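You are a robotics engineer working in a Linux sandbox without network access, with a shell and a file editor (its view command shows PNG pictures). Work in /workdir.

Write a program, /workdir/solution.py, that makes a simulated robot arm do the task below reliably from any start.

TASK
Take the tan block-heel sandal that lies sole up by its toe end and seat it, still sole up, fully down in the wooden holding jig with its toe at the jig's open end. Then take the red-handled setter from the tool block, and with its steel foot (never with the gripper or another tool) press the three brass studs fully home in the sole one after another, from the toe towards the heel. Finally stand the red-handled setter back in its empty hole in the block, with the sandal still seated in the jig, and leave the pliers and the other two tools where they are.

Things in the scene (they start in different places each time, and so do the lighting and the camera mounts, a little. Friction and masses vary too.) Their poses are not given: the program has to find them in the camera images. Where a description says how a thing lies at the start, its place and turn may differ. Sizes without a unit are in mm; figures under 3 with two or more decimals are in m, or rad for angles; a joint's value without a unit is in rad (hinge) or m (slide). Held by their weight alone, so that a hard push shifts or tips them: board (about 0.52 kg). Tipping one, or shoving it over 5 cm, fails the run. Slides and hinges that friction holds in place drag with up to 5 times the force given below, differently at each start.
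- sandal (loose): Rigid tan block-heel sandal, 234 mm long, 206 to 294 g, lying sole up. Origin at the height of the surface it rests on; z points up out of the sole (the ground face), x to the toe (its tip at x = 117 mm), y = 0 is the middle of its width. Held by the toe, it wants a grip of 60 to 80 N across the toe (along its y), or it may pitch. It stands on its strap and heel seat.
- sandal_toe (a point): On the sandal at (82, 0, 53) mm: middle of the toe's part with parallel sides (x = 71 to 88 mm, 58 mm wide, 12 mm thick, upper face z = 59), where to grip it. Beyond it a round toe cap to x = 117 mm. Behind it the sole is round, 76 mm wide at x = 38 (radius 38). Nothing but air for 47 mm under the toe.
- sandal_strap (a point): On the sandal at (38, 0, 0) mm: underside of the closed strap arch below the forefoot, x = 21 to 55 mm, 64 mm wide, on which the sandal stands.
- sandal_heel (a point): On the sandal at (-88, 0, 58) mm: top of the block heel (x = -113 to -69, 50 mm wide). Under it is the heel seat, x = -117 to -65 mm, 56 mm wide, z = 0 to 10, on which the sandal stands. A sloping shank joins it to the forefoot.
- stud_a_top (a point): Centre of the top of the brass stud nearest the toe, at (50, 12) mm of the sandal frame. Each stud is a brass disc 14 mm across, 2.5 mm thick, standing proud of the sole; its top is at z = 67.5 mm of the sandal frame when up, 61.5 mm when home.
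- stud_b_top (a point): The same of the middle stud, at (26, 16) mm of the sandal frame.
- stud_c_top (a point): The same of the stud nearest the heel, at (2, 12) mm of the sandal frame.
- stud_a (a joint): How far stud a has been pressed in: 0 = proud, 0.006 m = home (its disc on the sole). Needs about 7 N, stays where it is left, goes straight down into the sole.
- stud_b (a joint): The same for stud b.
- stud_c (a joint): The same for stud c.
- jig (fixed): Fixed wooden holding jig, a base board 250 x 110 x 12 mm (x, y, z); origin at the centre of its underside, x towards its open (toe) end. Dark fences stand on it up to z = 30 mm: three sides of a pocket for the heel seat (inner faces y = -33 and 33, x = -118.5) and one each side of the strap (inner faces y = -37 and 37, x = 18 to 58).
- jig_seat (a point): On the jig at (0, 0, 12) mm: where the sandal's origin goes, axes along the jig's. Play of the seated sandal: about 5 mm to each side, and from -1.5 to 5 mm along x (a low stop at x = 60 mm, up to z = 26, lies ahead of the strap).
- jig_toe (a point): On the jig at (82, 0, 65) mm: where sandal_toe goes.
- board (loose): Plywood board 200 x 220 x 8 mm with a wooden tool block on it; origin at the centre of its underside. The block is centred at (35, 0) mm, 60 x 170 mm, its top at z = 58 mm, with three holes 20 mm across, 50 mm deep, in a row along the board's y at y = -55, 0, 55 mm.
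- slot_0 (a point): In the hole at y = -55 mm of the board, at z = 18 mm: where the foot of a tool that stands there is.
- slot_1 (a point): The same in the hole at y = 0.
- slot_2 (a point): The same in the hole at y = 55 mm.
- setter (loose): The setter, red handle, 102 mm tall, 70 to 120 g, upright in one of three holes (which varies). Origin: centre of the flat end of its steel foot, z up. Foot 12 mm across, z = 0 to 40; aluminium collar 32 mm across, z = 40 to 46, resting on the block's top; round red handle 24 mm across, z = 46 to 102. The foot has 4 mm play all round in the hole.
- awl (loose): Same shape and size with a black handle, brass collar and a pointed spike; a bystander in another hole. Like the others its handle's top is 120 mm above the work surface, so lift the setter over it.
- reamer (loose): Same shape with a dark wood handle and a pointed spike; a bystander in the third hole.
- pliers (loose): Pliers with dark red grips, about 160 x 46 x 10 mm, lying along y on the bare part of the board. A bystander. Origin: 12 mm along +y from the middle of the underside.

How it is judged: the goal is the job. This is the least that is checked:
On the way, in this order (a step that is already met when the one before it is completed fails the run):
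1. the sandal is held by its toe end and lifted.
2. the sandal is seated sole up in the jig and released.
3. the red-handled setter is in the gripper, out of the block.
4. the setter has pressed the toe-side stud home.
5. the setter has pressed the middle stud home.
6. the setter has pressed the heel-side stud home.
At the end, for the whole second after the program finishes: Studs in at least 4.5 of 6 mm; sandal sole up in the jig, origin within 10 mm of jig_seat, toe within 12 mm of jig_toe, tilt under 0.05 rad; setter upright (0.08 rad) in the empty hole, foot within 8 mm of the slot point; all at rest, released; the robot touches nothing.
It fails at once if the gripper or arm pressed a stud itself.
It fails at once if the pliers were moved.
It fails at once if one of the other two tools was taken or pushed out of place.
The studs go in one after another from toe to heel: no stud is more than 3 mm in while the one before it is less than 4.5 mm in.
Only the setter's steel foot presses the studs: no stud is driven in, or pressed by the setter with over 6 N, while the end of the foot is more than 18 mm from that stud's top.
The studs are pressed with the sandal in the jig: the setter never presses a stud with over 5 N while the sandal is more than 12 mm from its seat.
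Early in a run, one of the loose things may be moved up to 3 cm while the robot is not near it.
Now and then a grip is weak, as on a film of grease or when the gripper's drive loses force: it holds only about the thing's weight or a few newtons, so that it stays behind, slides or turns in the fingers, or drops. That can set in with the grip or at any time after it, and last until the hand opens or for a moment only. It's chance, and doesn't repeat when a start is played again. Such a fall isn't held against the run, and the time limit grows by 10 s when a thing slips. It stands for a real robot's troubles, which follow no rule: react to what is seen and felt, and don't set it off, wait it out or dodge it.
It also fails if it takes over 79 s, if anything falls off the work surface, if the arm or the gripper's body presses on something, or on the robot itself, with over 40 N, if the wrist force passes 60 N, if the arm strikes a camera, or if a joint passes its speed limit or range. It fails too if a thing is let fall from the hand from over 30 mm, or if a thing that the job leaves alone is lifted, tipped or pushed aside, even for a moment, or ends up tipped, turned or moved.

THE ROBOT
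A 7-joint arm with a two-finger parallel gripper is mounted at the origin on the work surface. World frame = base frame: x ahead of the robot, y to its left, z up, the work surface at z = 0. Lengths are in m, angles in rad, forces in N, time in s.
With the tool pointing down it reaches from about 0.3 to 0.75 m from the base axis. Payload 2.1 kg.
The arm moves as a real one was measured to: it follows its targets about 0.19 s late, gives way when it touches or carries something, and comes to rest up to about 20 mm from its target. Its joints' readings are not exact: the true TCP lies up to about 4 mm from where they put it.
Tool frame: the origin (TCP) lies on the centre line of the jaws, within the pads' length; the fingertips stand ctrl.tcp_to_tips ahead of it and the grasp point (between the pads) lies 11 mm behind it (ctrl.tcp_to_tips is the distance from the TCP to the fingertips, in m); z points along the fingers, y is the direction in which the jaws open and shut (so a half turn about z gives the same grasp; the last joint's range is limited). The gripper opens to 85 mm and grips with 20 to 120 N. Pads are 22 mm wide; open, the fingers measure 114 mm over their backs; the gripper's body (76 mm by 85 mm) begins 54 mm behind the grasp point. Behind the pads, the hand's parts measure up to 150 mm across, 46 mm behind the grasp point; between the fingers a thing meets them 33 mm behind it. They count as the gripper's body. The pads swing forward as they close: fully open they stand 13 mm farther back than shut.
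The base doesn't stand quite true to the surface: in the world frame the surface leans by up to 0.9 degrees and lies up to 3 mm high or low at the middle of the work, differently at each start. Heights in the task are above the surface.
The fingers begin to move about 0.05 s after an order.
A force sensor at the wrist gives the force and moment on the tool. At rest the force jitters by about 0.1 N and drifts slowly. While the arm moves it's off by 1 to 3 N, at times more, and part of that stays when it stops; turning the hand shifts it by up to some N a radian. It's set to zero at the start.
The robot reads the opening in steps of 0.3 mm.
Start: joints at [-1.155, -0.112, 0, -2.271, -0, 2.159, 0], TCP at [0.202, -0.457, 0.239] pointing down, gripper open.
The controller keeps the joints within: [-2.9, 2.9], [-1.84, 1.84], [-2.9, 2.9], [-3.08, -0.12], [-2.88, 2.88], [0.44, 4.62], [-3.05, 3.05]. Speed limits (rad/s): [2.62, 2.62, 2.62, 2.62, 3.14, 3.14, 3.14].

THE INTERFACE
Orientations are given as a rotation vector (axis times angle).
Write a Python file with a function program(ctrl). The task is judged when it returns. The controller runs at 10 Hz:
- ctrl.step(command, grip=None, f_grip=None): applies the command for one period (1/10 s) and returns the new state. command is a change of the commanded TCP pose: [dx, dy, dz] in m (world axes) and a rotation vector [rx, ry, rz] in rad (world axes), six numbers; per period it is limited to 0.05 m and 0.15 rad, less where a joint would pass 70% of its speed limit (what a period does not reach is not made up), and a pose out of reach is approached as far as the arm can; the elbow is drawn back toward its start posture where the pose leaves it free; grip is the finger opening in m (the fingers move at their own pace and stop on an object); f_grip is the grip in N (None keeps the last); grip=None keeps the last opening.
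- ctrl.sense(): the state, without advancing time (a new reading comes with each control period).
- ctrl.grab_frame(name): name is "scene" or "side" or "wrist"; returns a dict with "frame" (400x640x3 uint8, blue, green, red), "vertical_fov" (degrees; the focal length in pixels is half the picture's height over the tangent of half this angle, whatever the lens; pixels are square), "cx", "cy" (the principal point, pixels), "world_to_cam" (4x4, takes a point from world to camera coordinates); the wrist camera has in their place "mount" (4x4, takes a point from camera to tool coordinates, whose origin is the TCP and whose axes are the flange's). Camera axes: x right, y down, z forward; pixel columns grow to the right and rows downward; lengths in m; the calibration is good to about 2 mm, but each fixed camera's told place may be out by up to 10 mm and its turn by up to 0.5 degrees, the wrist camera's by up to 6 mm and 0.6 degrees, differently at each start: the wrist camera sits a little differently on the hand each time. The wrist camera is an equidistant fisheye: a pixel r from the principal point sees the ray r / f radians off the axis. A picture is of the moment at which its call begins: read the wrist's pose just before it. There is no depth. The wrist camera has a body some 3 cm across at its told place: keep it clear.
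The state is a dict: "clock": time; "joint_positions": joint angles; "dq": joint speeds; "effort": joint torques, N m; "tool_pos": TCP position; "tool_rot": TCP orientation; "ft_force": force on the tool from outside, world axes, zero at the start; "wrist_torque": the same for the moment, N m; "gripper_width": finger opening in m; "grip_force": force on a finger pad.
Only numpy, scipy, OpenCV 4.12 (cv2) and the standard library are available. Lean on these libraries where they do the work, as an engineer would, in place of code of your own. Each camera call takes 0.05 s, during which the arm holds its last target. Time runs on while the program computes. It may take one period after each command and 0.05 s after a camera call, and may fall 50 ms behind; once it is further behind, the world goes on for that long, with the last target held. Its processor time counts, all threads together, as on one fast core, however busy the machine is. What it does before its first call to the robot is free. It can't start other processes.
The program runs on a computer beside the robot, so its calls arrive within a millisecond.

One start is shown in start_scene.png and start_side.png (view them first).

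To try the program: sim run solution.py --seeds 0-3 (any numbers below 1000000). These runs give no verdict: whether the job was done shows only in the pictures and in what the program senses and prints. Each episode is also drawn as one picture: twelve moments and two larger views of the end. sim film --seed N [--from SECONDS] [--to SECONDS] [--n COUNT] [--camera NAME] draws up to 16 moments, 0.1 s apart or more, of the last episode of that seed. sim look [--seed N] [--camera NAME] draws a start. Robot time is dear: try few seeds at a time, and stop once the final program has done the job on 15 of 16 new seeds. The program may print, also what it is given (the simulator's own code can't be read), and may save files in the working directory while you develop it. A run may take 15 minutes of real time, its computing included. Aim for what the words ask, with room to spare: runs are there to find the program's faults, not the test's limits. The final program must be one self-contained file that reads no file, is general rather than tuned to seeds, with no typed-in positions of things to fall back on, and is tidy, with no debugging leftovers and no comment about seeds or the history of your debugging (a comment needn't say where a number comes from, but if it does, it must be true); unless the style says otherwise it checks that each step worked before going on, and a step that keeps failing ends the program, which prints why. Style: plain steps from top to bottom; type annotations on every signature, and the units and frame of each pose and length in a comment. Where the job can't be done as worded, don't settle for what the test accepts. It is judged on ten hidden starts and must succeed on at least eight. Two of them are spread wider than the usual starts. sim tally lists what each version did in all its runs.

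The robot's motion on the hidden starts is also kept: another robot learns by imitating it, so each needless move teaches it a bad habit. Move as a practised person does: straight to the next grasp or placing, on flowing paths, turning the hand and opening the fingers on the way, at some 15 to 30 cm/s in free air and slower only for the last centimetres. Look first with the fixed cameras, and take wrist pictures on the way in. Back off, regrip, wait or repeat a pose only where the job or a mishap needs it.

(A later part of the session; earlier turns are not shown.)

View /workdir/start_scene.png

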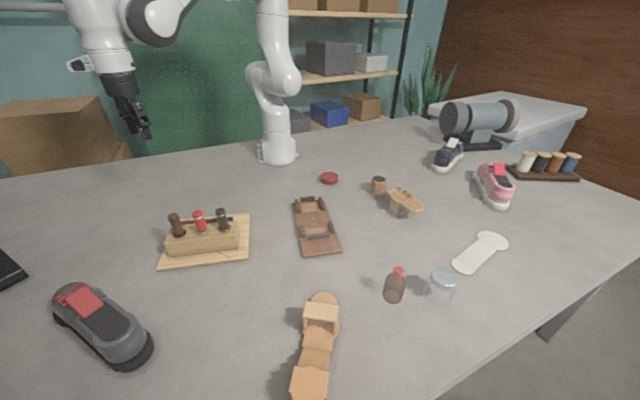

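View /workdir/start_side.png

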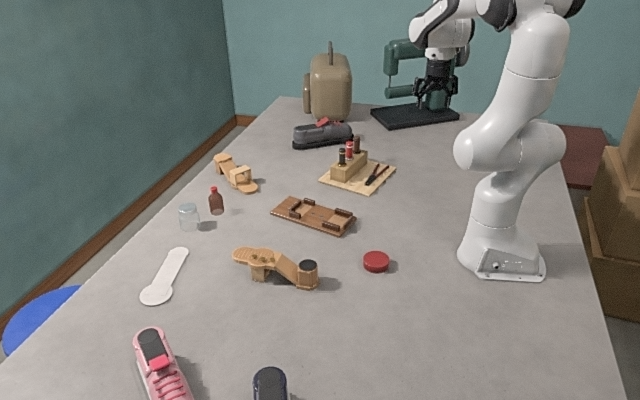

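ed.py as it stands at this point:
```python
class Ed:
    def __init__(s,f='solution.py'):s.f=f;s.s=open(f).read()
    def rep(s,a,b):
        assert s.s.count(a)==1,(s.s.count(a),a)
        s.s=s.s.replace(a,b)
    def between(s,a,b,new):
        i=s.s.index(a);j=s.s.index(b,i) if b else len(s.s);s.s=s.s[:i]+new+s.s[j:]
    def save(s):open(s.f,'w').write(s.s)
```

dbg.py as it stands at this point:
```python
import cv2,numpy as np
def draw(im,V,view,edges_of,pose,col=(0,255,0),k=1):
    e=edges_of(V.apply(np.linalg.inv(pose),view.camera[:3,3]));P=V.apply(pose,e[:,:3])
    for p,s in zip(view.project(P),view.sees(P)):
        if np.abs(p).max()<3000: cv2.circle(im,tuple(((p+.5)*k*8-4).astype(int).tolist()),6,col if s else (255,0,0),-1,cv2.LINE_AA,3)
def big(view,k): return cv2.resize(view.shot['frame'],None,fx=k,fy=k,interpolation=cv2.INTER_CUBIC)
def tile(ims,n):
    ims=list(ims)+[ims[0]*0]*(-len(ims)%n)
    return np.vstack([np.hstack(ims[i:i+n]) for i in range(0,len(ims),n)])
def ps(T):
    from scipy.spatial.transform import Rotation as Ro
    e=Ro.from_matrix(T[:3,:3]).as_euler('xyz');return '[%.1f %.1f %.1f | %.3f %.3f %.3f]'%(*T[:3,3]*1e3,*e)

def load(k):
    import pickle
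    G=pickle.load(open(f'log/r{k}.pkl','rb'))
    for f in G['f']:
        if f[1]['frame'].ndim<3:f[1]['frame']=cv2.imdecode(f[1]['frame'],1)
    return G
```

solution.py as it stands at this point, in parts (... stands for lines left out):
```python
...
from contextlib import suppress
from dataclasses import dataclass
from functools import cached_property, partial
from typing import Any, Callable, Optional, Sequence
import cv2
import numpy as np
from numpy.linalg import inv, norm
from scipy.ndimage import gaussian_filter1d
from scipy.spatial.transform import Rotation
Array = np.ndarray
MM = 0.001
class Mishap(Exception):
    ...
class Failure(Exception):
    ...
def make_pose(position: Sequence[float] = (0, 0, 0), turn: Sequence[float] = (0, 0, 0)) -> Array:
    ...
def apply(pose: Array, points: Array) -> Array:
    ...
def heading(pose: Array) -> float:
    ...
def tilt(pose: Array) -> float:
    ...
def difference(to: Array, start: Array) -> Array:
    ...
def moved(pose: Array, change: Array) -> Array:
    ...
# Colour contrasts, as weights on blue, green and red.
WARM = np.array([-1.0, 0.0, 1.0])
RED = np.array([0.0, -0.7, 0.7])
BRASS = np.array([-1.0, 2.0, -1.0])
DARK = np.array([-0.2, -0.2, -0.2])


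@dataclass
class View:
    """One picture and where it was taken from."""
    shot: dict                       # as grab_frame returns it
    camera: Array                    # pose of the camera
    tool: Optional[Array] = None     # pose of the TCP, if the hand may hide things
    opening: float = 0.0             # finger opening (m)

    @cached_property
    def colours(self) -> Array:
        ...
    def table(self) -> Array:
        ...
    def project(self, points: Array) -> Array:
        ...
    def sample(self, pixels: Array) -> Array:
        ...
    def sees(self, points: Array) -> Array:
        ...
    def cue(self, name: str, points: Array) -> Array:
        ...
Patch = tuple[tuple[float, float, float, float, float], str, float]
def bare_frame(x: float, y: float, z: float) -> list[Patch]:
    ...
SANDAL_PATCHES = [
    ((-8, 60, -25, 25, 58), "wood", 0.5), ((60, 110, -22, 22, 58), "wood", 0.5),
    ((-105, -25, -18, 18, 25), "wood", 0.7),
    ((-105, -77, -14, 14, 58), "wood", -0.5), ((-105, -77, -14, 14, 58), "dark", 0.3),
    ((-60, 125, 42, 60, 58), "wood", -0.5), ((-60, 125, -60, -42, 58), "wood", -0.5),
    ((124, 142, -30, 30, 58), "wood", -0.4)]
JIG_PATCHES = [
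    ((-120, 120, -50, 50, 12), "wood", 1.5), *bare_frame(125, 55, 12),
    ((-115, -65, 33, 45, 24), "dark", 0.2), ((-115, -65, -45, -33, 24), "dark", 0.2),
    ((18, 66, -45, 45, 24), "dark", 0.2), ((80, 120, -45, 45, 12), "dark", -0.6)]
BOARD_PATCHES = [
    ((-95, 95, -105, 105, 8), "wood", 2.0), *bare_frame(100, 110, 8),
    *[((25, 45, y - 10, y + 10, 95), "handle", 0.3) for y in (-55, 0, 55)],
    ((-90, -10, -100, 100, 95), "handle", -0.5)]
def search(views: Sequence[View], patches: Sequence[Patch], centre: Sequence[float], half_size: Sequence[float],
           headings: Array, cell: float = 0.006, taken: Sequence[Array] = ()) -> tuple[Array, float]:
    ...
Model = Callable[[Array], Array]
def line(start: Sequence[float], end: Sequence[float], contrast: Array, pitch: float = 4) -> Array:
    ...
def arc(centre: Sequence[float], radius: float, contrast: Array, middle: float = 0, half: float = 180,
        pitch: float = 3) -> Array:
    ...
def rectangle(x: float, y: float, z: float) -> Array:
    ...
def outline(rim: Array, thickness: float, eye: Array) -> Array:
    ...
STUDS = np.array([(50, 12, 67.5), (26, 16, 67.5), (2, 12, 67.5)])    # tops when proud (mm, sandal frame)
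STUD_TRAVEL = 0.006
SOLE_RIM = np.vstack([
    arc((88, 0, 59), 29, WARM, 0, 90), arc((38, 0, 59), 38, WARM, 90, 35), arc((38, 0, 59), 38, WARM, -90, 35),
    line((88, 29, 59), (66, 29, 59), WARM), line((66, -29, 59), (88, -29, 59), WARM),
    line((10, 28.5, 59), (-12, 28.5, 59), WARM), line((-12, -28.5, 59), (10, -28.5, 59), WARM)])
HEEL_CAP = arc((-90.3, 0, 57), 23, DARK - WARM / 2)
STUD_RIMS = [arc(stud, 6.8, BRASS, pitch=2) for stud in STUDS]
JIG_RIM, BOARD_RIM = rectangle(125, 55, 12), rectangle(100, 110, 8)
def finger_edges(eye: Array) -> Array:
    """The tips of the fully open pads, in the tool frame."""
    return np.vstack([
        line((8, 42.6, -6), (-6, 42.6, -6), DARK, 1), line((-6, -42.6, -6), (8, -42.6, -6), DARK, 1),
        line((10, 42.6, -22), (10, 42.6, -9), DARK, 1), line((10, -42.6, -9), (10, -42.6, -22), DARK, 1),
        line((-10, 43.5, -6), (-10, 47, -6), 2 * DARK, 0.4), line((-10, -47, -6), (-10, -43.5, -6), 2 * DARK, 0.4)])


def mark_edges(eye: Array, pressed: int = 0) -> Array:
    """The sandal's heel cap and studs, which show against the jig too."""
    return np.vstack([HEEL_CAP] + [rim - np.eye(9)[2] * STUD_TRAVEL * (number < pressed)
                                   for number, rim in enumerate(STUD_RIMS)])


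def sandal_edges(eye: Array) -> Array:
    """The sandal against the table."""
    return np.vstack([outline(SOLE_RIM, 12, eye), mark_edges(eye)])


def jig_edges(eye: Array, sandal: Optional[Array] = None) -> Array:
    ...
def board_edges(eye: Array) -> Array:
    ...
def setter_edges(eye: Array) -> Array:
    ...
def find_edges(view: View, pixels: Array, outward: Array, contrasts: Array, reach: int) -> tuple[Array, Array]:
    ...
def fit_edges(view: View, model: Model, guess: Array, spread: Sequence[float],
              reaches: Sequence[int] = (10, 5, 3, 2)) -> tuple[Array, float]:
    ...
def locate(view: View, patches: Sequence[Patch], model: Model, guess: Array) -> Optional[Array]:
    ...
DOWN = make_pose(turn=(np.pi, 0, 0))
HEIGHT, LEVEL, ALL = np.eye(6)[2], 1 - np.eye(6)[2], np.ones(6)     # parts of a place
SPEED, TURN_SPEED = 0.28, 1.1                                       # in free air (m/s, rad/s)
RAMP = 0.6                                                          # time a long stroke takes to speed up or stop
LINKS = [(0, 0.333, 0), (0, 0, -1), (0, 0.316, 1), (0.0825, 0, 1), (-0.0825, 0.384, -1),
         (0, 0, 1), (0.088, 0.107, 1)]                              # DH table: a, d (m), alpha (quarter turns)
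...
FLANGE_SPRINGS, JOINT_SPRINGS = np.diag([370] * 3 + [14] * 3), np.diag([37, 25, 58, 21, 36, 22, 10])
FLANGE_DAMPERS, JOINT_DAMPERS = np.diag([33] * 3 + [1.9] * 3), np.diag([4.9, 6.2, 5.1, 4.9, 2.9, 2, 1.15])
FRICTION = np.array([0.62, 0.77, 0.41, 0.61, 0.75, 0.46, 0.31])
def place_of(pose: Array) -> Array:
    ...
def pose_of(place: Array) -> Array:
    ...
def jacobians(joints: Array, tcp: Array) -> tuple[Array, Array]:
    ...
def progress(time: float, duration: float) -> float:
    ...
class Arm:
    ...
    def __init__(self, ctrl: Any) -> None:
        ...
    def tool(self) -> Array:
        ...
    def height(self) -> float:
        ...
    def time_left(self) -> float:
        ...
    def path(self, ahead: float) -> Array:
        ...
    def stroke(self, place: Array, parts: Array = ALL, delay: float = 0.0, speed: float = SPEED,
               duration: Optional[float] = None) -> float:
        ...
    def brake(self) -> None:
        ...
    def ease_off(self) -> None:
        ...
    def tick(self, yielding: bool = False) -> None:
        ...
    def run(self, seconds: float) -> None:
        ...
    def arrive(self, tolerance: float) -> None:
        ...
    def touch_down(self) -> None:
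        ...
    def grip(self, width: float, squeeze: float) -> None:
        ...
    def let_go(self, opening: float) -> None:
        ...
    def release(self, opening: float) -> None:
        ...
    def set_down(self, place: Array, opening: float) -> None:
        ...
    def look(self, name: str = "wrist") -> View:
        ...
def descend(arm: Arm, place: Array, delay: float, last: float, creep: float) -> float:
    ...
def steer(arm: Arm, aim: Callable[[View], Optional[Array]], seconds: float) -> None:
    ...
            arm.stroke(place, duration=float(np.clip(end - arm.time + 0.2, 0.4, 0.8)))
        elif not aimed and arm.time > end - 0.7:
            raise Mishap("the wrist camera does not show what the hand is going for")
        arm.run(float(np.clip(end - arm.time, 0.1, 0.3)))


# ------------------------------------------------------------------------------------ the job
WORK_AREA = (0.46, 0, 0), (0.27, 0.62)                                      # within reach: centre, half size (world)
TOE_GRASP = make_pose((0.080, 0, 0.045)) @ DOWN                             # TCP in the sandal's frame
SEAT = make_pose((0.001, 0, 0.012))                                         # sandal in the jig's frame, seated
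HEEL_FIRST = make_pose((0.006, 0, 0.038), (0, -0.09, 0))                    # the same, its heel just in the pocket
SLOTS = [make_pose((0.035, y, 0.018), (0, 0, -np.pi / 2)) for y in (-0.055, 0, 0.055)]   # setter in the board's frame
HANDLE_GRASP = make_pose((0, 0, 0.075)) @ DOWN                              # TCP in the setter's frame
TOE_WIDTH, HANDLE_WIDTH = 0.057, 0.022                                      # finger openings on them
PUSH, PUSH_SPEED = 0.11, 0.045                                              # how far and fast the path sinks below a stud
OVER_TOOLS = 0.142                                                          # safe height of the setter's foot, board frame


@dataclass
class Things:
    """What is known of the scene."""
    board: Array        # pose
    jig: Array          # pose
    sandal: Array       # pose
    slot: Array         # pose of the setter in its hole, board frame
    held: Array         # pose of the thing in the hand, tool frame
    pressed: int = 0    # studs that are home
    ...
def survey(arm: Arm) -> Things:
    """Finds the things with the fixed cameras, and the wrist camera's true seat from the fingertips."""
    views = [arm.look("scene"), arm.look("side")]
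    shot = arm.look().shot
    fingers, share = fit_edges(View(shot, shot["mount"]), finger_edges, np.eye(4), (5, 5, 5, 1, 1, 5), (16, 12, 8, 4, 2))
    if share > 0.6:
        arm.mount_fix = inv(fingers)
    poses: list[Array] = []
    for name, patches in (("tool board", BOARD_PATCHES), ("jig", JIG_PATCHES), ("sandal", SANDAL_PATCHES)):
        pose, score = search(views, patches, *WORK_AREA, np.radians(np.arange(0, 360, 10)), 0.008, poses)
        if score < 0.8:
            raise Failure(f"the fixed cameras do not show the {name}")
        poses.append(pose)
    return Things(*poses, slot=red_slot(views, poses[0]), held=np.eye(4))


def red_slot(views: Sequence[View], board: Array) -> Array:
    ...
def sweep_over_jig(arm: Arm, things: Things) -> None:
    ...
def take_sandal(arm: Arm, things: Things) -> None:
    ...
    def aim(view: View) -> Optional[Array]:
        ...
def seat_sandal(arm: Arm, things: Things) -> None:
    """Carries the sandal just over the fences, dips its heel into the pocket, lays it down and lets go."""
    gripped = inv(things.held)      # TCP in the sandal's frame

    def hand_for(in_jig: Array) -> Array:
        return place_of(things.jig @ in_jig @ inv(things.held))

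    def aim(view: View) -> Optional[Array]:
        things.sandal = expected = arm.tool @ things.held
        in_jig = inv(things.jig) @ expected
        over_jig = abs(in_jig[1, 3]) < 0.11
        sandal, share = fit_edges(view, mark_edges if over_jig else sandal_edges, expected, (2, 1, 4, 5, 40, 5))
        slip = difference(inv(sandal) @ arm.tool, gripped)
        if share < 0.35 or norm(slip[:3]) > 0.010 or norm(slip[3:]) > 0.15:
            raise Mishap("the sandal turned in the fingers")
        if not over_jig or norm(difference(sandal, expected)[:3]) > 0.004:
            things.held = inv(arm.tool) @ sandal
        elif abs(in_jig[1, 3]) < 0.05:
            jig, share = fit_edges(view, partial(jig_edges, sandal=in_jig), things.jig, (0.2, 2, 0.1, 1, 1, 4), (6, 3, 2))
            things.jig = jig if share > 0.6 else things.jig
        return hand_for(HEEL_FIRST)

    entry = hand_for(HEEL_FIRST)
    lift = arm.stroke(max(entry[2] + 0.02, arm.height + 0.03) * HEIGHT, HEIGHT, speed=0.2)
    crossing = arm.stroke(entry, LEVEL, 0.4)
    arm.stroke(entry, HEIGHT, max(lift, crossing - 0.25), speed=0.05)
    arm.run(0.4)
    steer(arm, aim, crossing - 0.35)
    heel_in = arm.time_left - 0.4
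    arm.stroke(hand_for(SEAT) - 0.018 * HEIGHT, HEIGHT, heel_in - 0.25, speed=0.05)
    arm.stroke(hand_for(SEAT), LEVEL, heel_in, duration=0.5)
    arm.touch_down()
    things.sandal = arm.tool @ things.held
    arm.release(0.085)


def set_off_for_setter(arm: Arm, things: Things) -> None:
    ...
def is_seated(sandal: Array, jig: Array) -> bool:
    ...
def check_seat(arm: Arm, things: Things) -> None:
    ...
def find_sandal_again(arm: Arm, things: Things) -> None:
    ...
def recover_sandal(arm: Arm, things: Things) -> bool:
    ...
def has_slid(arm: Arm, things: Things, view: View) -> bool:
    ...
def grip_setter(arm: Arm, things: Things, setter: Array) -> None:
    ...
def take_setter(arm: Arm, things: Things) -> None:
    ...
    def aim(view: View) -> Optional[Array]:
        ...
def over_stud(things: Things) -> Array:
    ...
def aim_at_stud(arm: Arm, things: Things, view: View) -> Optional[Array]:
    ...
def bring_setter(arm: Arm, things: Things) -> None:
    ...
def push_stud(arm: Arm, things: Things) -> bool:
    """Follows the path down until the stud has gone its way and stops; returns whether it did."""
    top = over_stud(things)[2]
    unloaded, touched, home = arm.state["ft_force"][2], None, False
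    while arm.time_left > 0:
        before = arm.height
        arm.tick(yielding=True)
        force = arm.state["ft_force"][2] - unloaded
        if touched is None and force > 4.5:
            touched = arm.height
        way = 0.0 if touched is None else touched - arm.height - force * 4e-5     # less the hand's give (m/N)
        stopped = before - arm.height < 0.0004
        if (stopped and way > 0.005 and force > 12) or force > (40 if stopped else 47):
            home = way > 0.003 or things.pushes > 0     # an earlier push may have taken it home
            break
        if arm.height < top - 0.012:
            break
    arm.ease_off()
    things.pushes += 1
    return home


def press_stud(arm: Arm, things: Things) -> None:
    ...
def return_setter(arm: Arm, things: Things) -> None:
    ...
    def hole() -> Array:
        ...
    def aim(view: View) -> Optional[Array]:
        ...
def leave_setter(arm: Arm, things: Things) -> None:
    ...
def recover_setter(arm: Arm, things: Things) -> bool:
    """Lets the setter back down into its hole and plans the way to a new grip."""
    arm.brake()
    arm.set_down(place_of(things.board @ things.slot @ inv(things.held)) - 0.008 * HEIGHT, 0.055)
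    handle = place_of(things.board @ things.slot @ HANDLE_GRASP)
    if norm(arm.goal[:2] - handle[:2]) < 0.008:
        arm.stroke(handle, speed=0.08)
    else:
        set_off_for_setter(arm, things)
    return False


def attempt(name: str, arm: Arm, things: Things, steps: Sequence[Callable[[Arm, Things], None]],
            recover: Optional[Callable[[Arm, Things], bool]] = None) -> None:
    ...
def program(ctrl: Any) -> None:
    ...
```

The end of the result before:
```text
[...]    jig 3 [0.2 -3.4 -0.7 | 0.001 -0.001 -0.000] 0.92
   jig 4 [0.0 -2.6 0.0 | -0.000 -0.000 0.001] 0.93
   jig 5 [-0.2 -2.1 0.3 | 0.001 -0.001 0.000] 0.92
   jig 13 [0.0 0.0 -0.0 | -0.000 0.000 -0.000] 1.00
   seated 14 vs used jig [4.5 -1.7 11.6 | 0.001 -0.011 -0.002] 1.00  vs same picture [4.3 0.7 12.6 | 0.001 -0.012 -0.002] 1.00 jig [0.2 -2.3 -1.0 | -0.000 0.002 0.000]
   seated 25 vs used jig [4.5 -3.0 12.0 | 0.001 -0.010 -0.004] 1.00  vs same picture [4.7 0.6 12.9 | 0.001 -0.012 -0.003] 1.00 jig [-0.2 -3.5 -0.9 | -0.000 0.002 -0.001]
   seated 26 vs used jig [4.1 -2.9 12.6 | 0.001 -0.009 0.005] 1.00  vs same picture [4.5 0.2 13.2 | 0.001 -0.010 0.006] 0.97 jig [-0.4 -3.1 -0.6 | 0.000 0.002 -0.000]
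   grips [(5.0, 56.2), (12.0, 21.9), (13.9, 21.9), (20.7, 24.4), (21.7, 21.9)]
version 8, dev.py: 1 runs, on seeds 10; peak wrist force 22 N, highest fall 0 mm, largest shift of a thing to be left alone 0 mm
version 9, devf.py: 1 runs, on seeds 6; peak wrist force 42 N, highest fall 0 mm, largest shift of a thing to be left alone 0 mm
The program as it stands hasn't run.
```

```bash
cd /workdir && cat > e4.py <<'EOF'
from ed import Ed
e=Ed()
e.rep('''        if touched is None and force > 4.5:
            touched = arm.height
        way = 0.0 if touched is None else touched - arm.height - force * 4e-5     # less the hand's give (m/N)
''','''        level = arm.height + force * 4e-5       # without the hand's give (m/N)
        if touched is None and force > 4.5:
            touched = level
        way = 0.0 if touched is None else touched - level
''')
e.rep('''    """Follows the path down until the stud has gone its way and stops; returns whether it did."""''',
'''    """Pushes until the stud has gone its way and stops, or takes the full force; returns whether it is home."""''')
e.between('WORK_AREA =','\n\n@dataclass\nclass Things','''WORK_AREA = (0.46, 0, 0), (0.27, 0.62)                      # centre and half size of what is in reach, world frame
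TOE_GRASP = make_pose((0.080, 0, 0.045)) @ DOWN             # TCP in the sandal's frame
SEAT = make_pose((0, 0, 0.012))                             # seated sandal in the jig's frame
HEEL_FIRST = make_pose((0.006, 0, 0.038), (0, -0.09, 0))    # sandal in the jig's frame, its heel just in the pocket
SLOTS = [make_pose((0.035, y, 0.018), (0, 0, -np.pi / 2))
         for y in (-0.055, 0, 0.055)]                       # standing setter in the board's frame
HANDLE_GRASP = make_pose((0, 0, 0.075)) @ DOWN              # TCP in the setter's frame
TOE_WIDTH, HANDLE_WIDTH = 0.057, 0.022                      # finger openings on the toe and on the handle
PUSH, PUSH_SPEED = 0.11, 0.045                              # how far (m) and fast (m/s) the path sinks below a stud
OVER_TOOLS = 0.142                                          # safe height of the setter's foot, board frame
''')
e.rep('''    fingers, share = fit_edges(View(shot, shot["mount"]), finger_edges, np.eye(4), (5, 5, 5, 1, 1, 5), (16, 12, 8, 4, 2))
''','''    from_tool = View(shot, shot["mount"])       # with the tool frame in place of the world's
    fingers, share = fit_edges(from_tool, finger_edges, np.eye(4), (5, 5, 5, 1, 1, 5), (16, 12, 8, 4, 2))
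''')
e.rep('''            jig, share = fit_edges(view, partial(jig_edges, sandal=in_jig), things.jig, (0.2, 2, 0.1, 1, 1, 4), (6, 3, 2))
''','''            sides = partial(jig_edges, sandal=in_jig)       # the jig's ends are hidden
            jig, share = fit_edges(view, sides, things.jig, (0.2, 2, 0.1, 1, 1, 4), (6, 3, 2))
''')
e.rep('''    heel_in = arm.time_left - 0.4
''','''    heel_in = arm.time_left - 0.4       # time from now at which the heel is in the pocket
''')
e.rep('''    """Lets the setter back down into its hole and plans the way to a new grip."""''','''    """Lets the setter back down into its hole and plans the way to a new grip, which is always needed."""''')
e.save()
EOF
python3 e4.py; awk 'length>120{print FILENAME": "FNR": "length}' solution.py; python3 -m pyflakes solution.py 2>&1 | head; python3 - <<'EOF'
import ast,re
s=open('/workdir/solution.py').read();t=ast.parse(s)
for n in ast.walk(t):
    if isinstance(n,ast.FunctionDef):
        if n.returns is None or any(a.annotation is None and a.arg!='self' for a in n.args.args):print('unannotated',n.name)
        if len(re.findall(r'\b'+n.name+r'\b',s))<2:print('unused',n.name)
    if isinstance(n,ast.Name) and isinstance(n.ctx,ast.Store) and n.id!='_' and len(re.findall(r'\b'+n.id+r'\b',s))<2:print('unused',n.id)
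    if isinstance(n,ast.alias) and len(re.findall(r'\b'+(n.asname or n.name)+r'\b',s))<2:print('unused',n.name)
print(len(s.splitlines()))
EOF
sim run solution.py --seeds 100-103
```

```text
unused program
unused __init__
948
seed 100: ran (27.17 s, 0.12 s of it while the program computed)
  peaks (forces smoothed over 0.04 s; joint_speed as a share of its limit): {'wrist_N': 21.85, 'joint_speed': 0.3}
  printed:
    Done: the sandal is seated, its studs are home and the setter is back in its hole.
seed 101: ran (26.92 s, 0.17 s of it while the program computed)
  peaks (forces smoothed over 0.04 s; joint_speed as a share of its limit): {'wrist_N': 23.01, 'joint_speed': 0.37}
  printed:
    Done: the sandal is seated, its studs are home and the setter is back in its hole.
seed 102: ran (27.02 s, 0.17 s of it while the program computed)
  peaks (forces smoothed over 0.04 s; joint_speed as a share of its limit): {'wrist_N': 21.96, 'joint_speed': 0.33}
  printed:
    Done: the sandal is seated, its studs are home and the setter is back in its hole.
seed 103: ran (26.11 s, 0.16 s of it while the program computed)
  peaks (forces smoothed over 0.04 s; joint_speed as a share of its limit): {'wrist_N': 21.83, 'joint_speed': 0.3}
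  printed:
    Done: the sandal is seated, its studs are home and the setter is back in its hole.
seed 100 drawn, picture: /workdir/pics/film_35_100.png
seed 101 drawn, picture: /workdir/pics/film_35_101.png
seed 102 drawn, picture: /workdir/pics/film_35_102.png
seed 103 drawn, picture: /workdir/pics/film_35_103.png
4 run
```

View /workdir/pics/film_35_100.png

```bash
cd /workdir && sim film --seed 101 --from 16 --to 23.5 --n 16 --camera wrist; sim tally | tail -2
```

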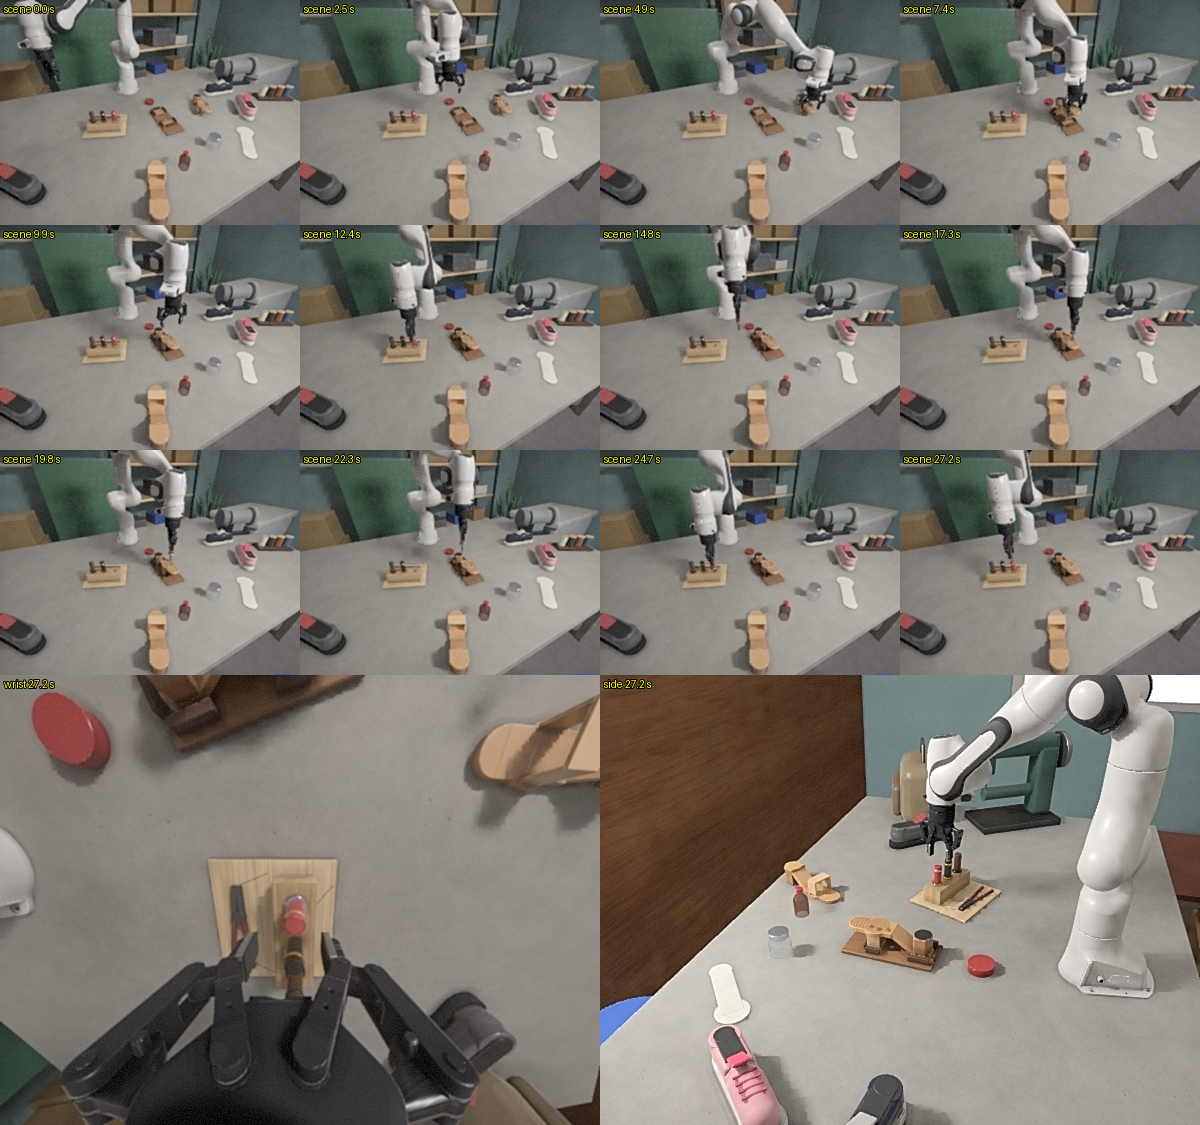

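```text
picture: /workdir/pics/part_1_101.png
version 9, devf.py: 1 runs, on seeds 6; peak wrist force 42 N, highest fall 0 mm, largest shift of a thing to be left alone 0 mm
version 10, solution.py as it stands: 4 runs, on seeds 100-103; peak wrist force 23 N, highest fall 0 mm, largest shift of a thing to be left alone 0 mm
```

View /workdir/pics/part_1_101.png

```bash
cd /workdir && sim run solution.py --seeds 104-107
```

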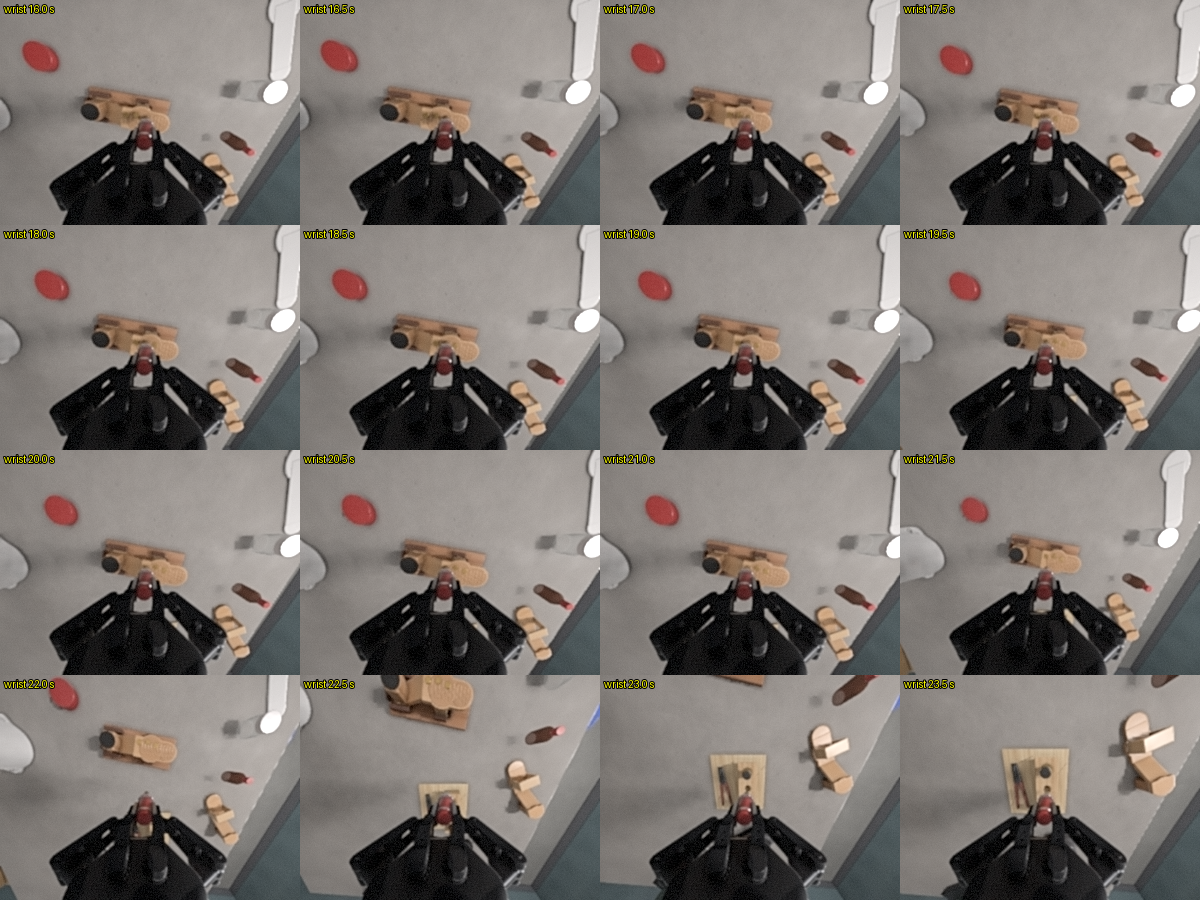

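```text
seed 104: ran (26.42 s, 0.12 s of it while the program computed)
  peaks (forces smoothed over 0.04 s; joint_speed as a share of its limit): {'wrist_N': 21.21, 'joint_speed': 0.49}
  printed:
    Done: the sandal is seated, its studs are home and the setter is back in its hole.
seed 105: ran (30.32 s, 0.12 s of it while the program computed)
  peaks (forces smoothed over 0.04 s; joint_speed as a share of its limit): {'wrist_N': 20.9, 'joint_speed': 0.32}
  printed:
    14.0 s, fetching the setter: the grip went weak
    Done: the sandal is seated, its studs are home and the setter is back in its hole.
seed 106: ran (27.98 s, 0.18 s of it while the program computed)
  peaks (forces smoothed over 0.04 s; joint_speed as a share of its limit): {'wrist_N': 23.06, 'joint_speed': 0.35}
  printed:
    Done: the sandal is seated, its studs are home and the setter is back in its hole.
seed 107: ran (27.88 s, 0.13 s of it while the program computed)
  peaks (forces smoothed over 0.04 s; joint_speed as a share of its limit): {'wrist_N': 23.69, 'joint_speed': 0.4}
  printed:
    Done: the sandal is seated, its studs are home and the setter is back in its hole.
seed 104 drawn, picture: /workdir/pics/film_39_104.png
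seed 105 drawn, picture: /workdir/pics/film_39_105.png
seed 106 drawn, picture: /workdir/pics/film_39_106.png
seed 107 drawn, picture: /workdir/pics/film_39_107.png
4 run
```

```bash
cd /workdir && sim run solution.py --seeds 108-111; sim run solution.py --seeds 112-115; sim tally | tail -1
```

```text
seed 108: ran (27.17 s, 0.17 s of it while the program computed)
  peaks (forces smoothed over 0.04 s; joint_speed as a share of its limit): {'wrist_N': 21.61, 'joint_speed': 0.3}
  printed:
    Done: the sandal is seated, its studs are home and the setter is back in its hole.
seed 109: ran (27.15 s, 0.1 s of it while the program computed)
  peaks (forces smoothed over 0.04 s; joint_speed as a share of its limit): {'wrist_N': 21.16, 'joint_speed': 0.31}
  printed:
    Done: the sandal is seated, its studs are home and the setter is back in its hole.
seed 110: ran (26.95 s, 0.1 s of it while the program computed)
  peaks (forces smoothed over 0.04 s; joint_speed as a share of its limit): {'wrist_N': 22.21, 'joint_speed': 0.33}
  printed:
    Done: the sandal is seated, its studs are home and the setter is back in its hole.
seed 111: ran (27.21 s, 0.11 s of it while the program computed)
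  peaks (forces smoothed over 0.04 s; joint_speed as a share of its limit): {'wrist_N': 21.1, 'joint_speed': 0.29}
  printed:
    Done: the sandal is seated, its studs are home and the setter is back in its hole.
seed 108 drawn, picture: /workdir/pics/film_43_108.png
seed 109 drawn, picture: /workdir/pics/film_43_109.png
seed 110 drawn, picture: /workdir/pics/film_43_110.png
seed 111 drawn, picture: /workdir/pics/film_43_111.png
4 run
seed 112: ran (27.19 s, 0.14 s of it while the program computed)
  peaks (forces smoothed over 0.04 s; joint_speed as a share of its limit): {'wrist_N': 23.23, 'joint_speed': 0.34}
  printed:
    Done: the sandal is seated, its studs are home and the setter is back in its hole.
seed 113: ran (27.47 s, 0.28 s of it while the program computed)
  peaks (forces smoothed over 0.04 s; joint_speed as a share of its limit): {'wrist_N': 21.34, 'joint_speed': 0.25}
  printed:
    Done: the sandal is seated, its studs are home and the setter is back in its hole.
seed 114: ran (28.16 s, 0.11 s of it while the program computed)
  peaks (forces smoothed over 0.04 s; joint_speed as a share of its limit): {'wrist_N': 22.92, 'joint_speed': 0.31}
  printed:
    Done: the sandal is seated, its studs are home and the setter is back in its hole.
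seed 115: ran (28.07 s, 0.17 s of it while the program computed)
  peaks (forces smoothed over 0.04 s; joint_speed as a share of its limit): {'wrist_N': 21.68, 'joint_speed': 0.3}
  printed:
    Done: the sandal is seated, its studs are home and the setter is back in its hole.
seed 112 drawn, picture: /workdir/pics/film_47_112.png
seed 113 drawn, picture: /workdir/pics/film_47_113.png
seed 114 drawn, picture: /workdir/pics/film_47_114.png
seed 115 drawn, picture: /workdir/pics/film_47_115.png
4 run
version 10, solution.py as it stands: 16 runs, on seeds 100-115; peak wrist force 24 N, highest fall 0 mm, largest shift of a thing to be left alone 0 mm
```

```bash
cd /workdir && python3 - <<'EOF'
import cv2,glob,numpy as np
from dbg import *
ims=[]
for s in range(100,116):
    im=cv2.imread(glob.glob(f'pics/film_*_{s}.png')[0])[800:1070,740:1100];im=cv2.resize(im,None,fx=1.35,fy=1.35,interpolation=cv2.INTER_CUBIC)
    cv2.putText(im,str(s),(5,20),0,.7,(0,255,255),2);ims.append(im)
cv2.imwrite('pics/ends.png',tile(ims,4))
from solution import *
out=[]
for k in (8,9,12,14):
    G=load(k);M=[(i,p) for i,n,g,p,sh,e in G['fit'] if n=='mark_edges'];i0,P=M[-1]
    tl=G['f'][i0][0]
    after=[i for i,f in enumerate(G['f']) if f[0]>tl and f[3][2,3]>0.185 and np.linalg.norm(f[3][:2,3]-P[:2,3])>0.03][0]
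    for i in (M[-2][0],after):
        v=View(*G['f'][i][1:]);c=v.project(apply(P,np.array([.03,.012,.062]))).astype(int)
        im=cv2.copyMakeBorder(v.shot['frame'],60,60,60,60,0)[c[1]+15:c[1]+105,c[0]:c[0]+120]
        im=cv2.resize(im,None,fx=4,fy=4,interpolation=cv2.INTER_CUBIC);cv2.putText(im,f'{k} {G["f"][i][0]:.1f}',(5,20),0,.7,(0,255,255),2);out.append(im)
cv2.imwrite('pics/studs.png',tile(out,4))
EOF
```

View /workdir/pics/ends.png

View /workdir/pics/studs.png

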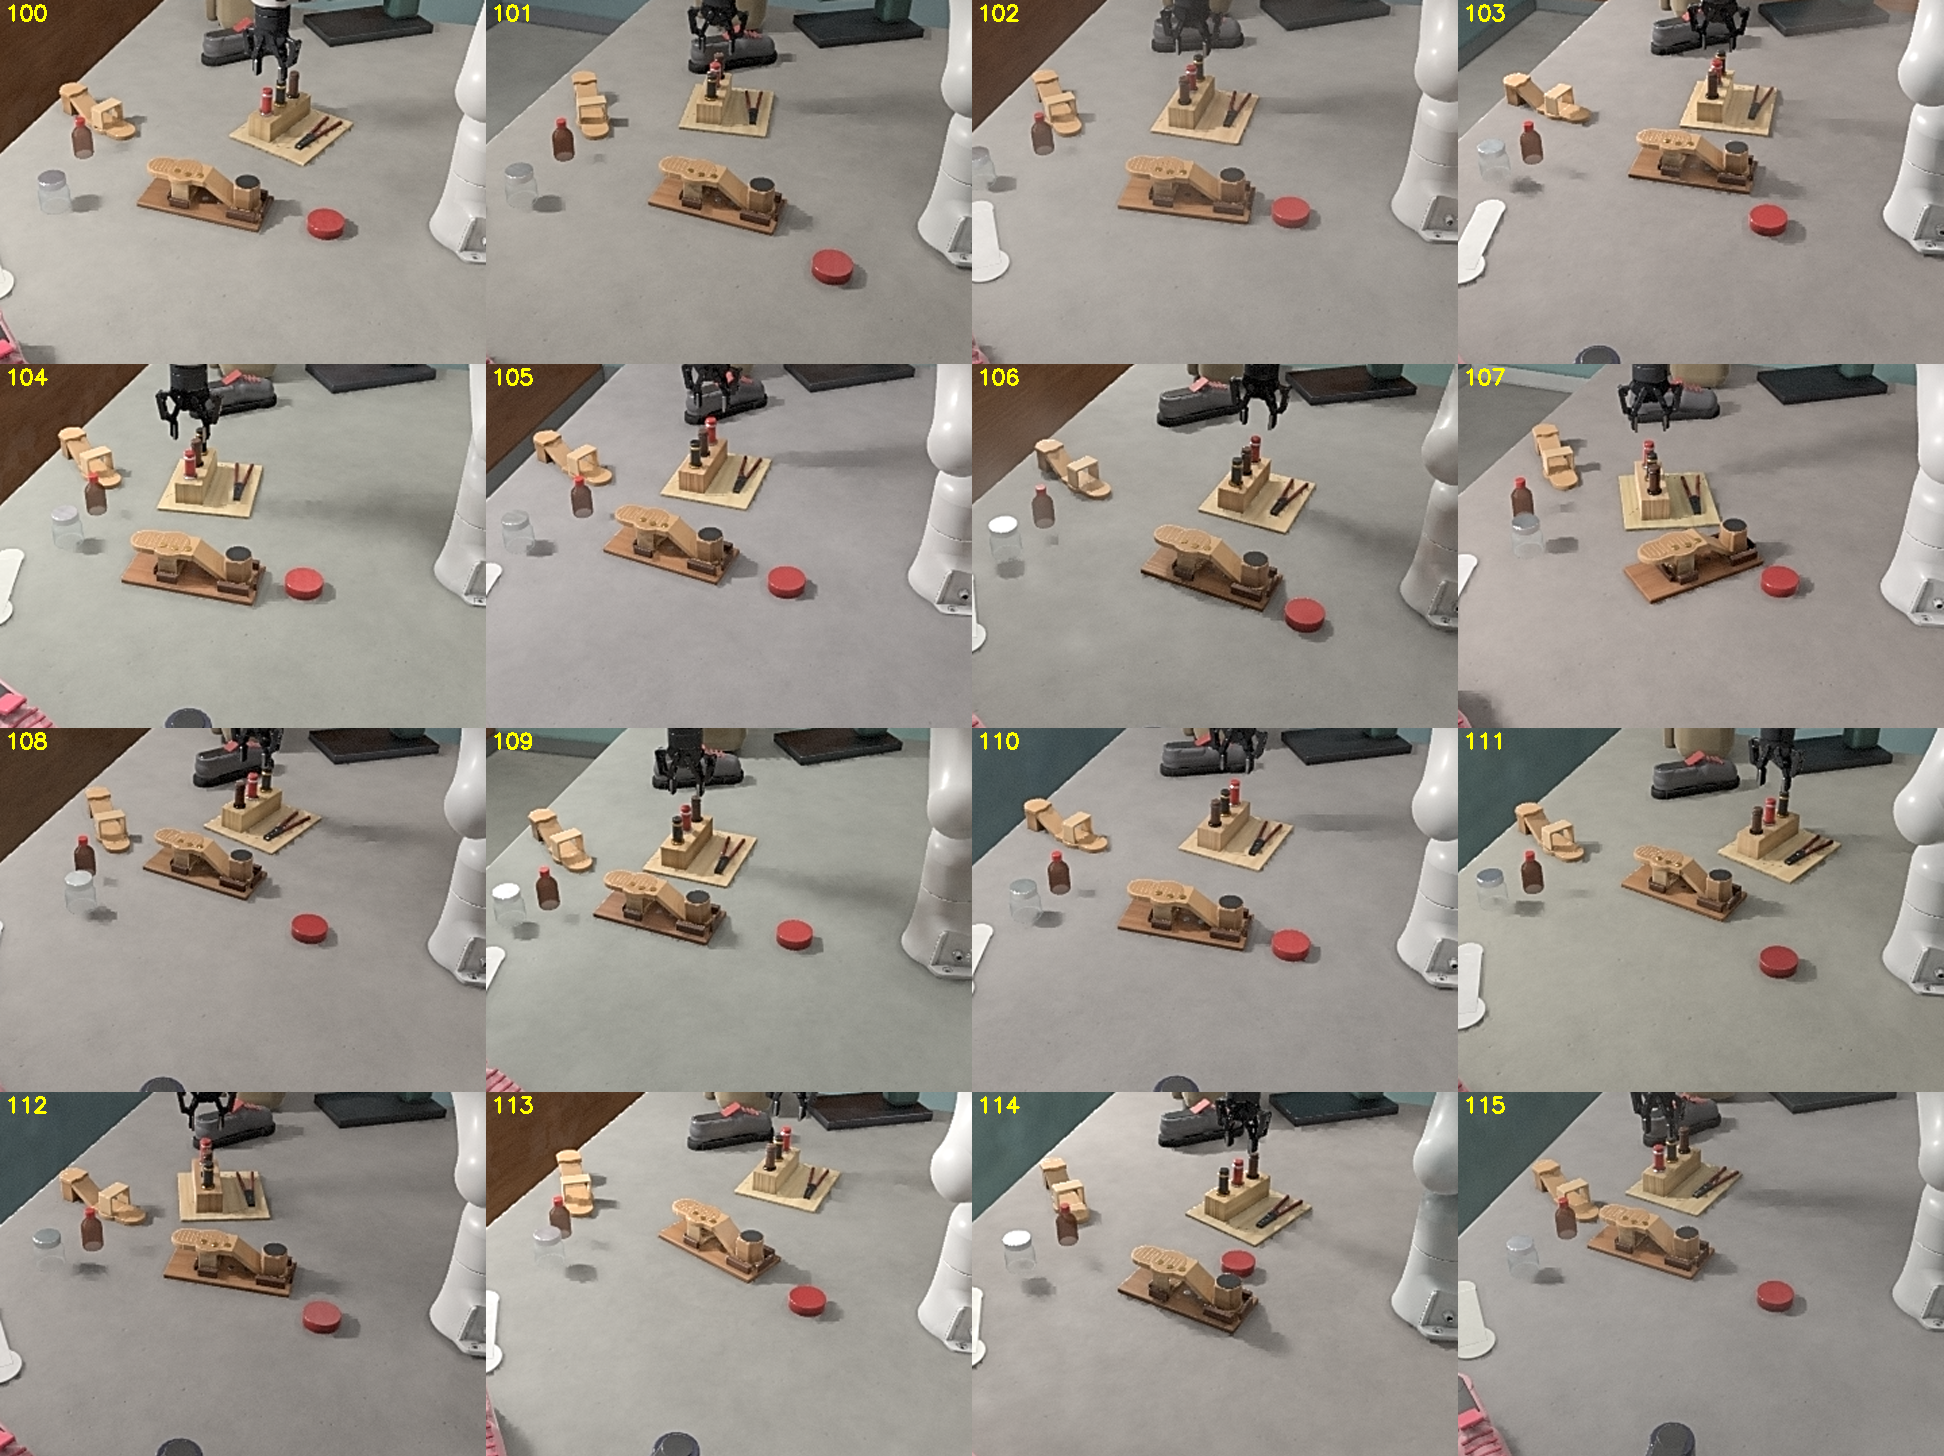

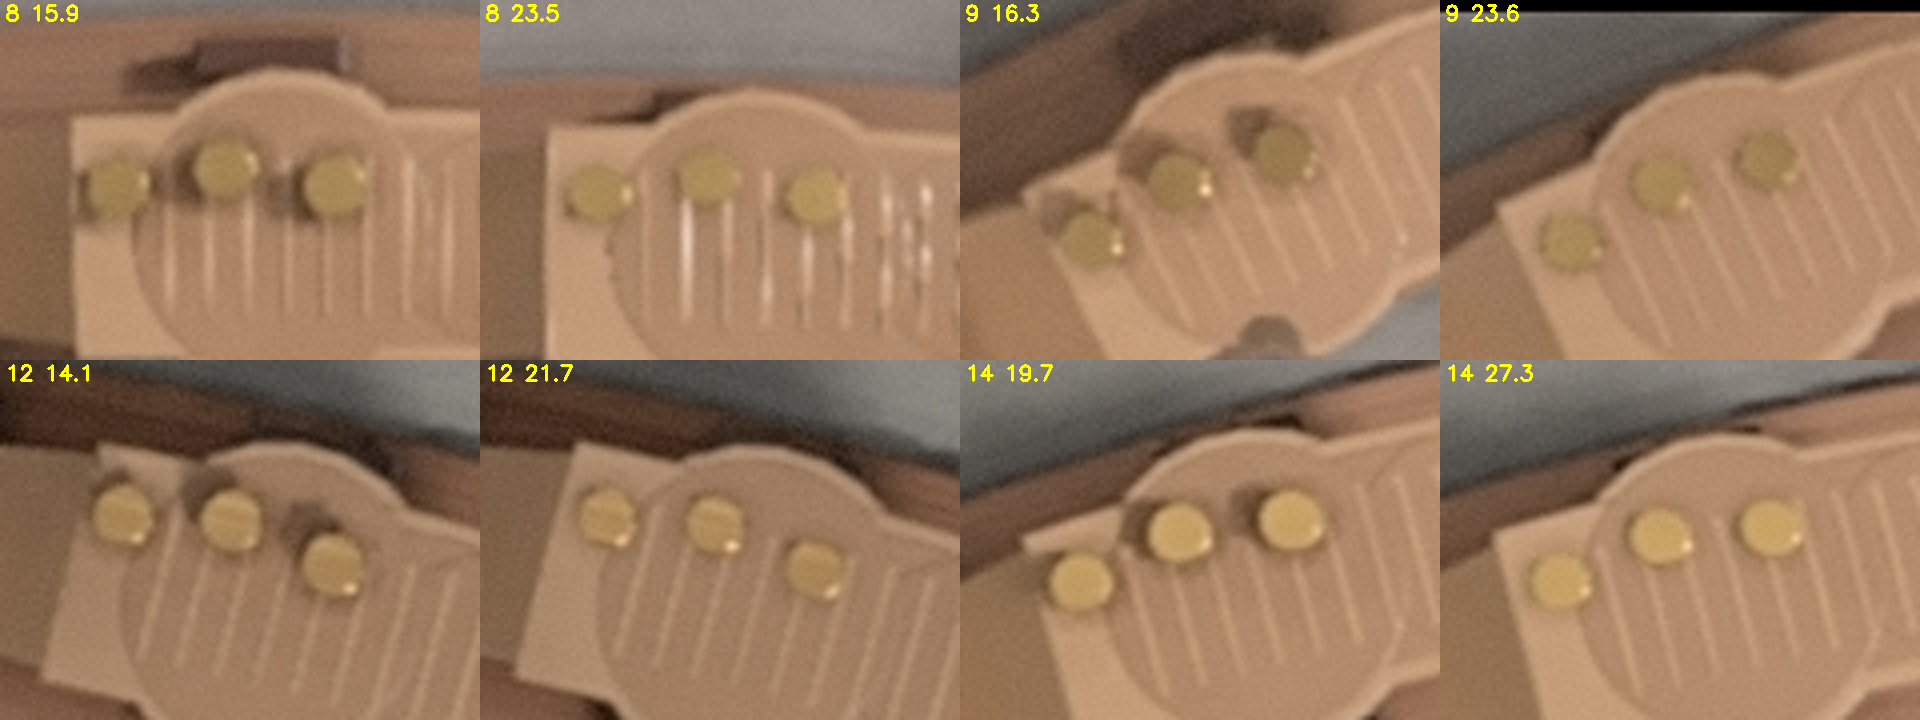

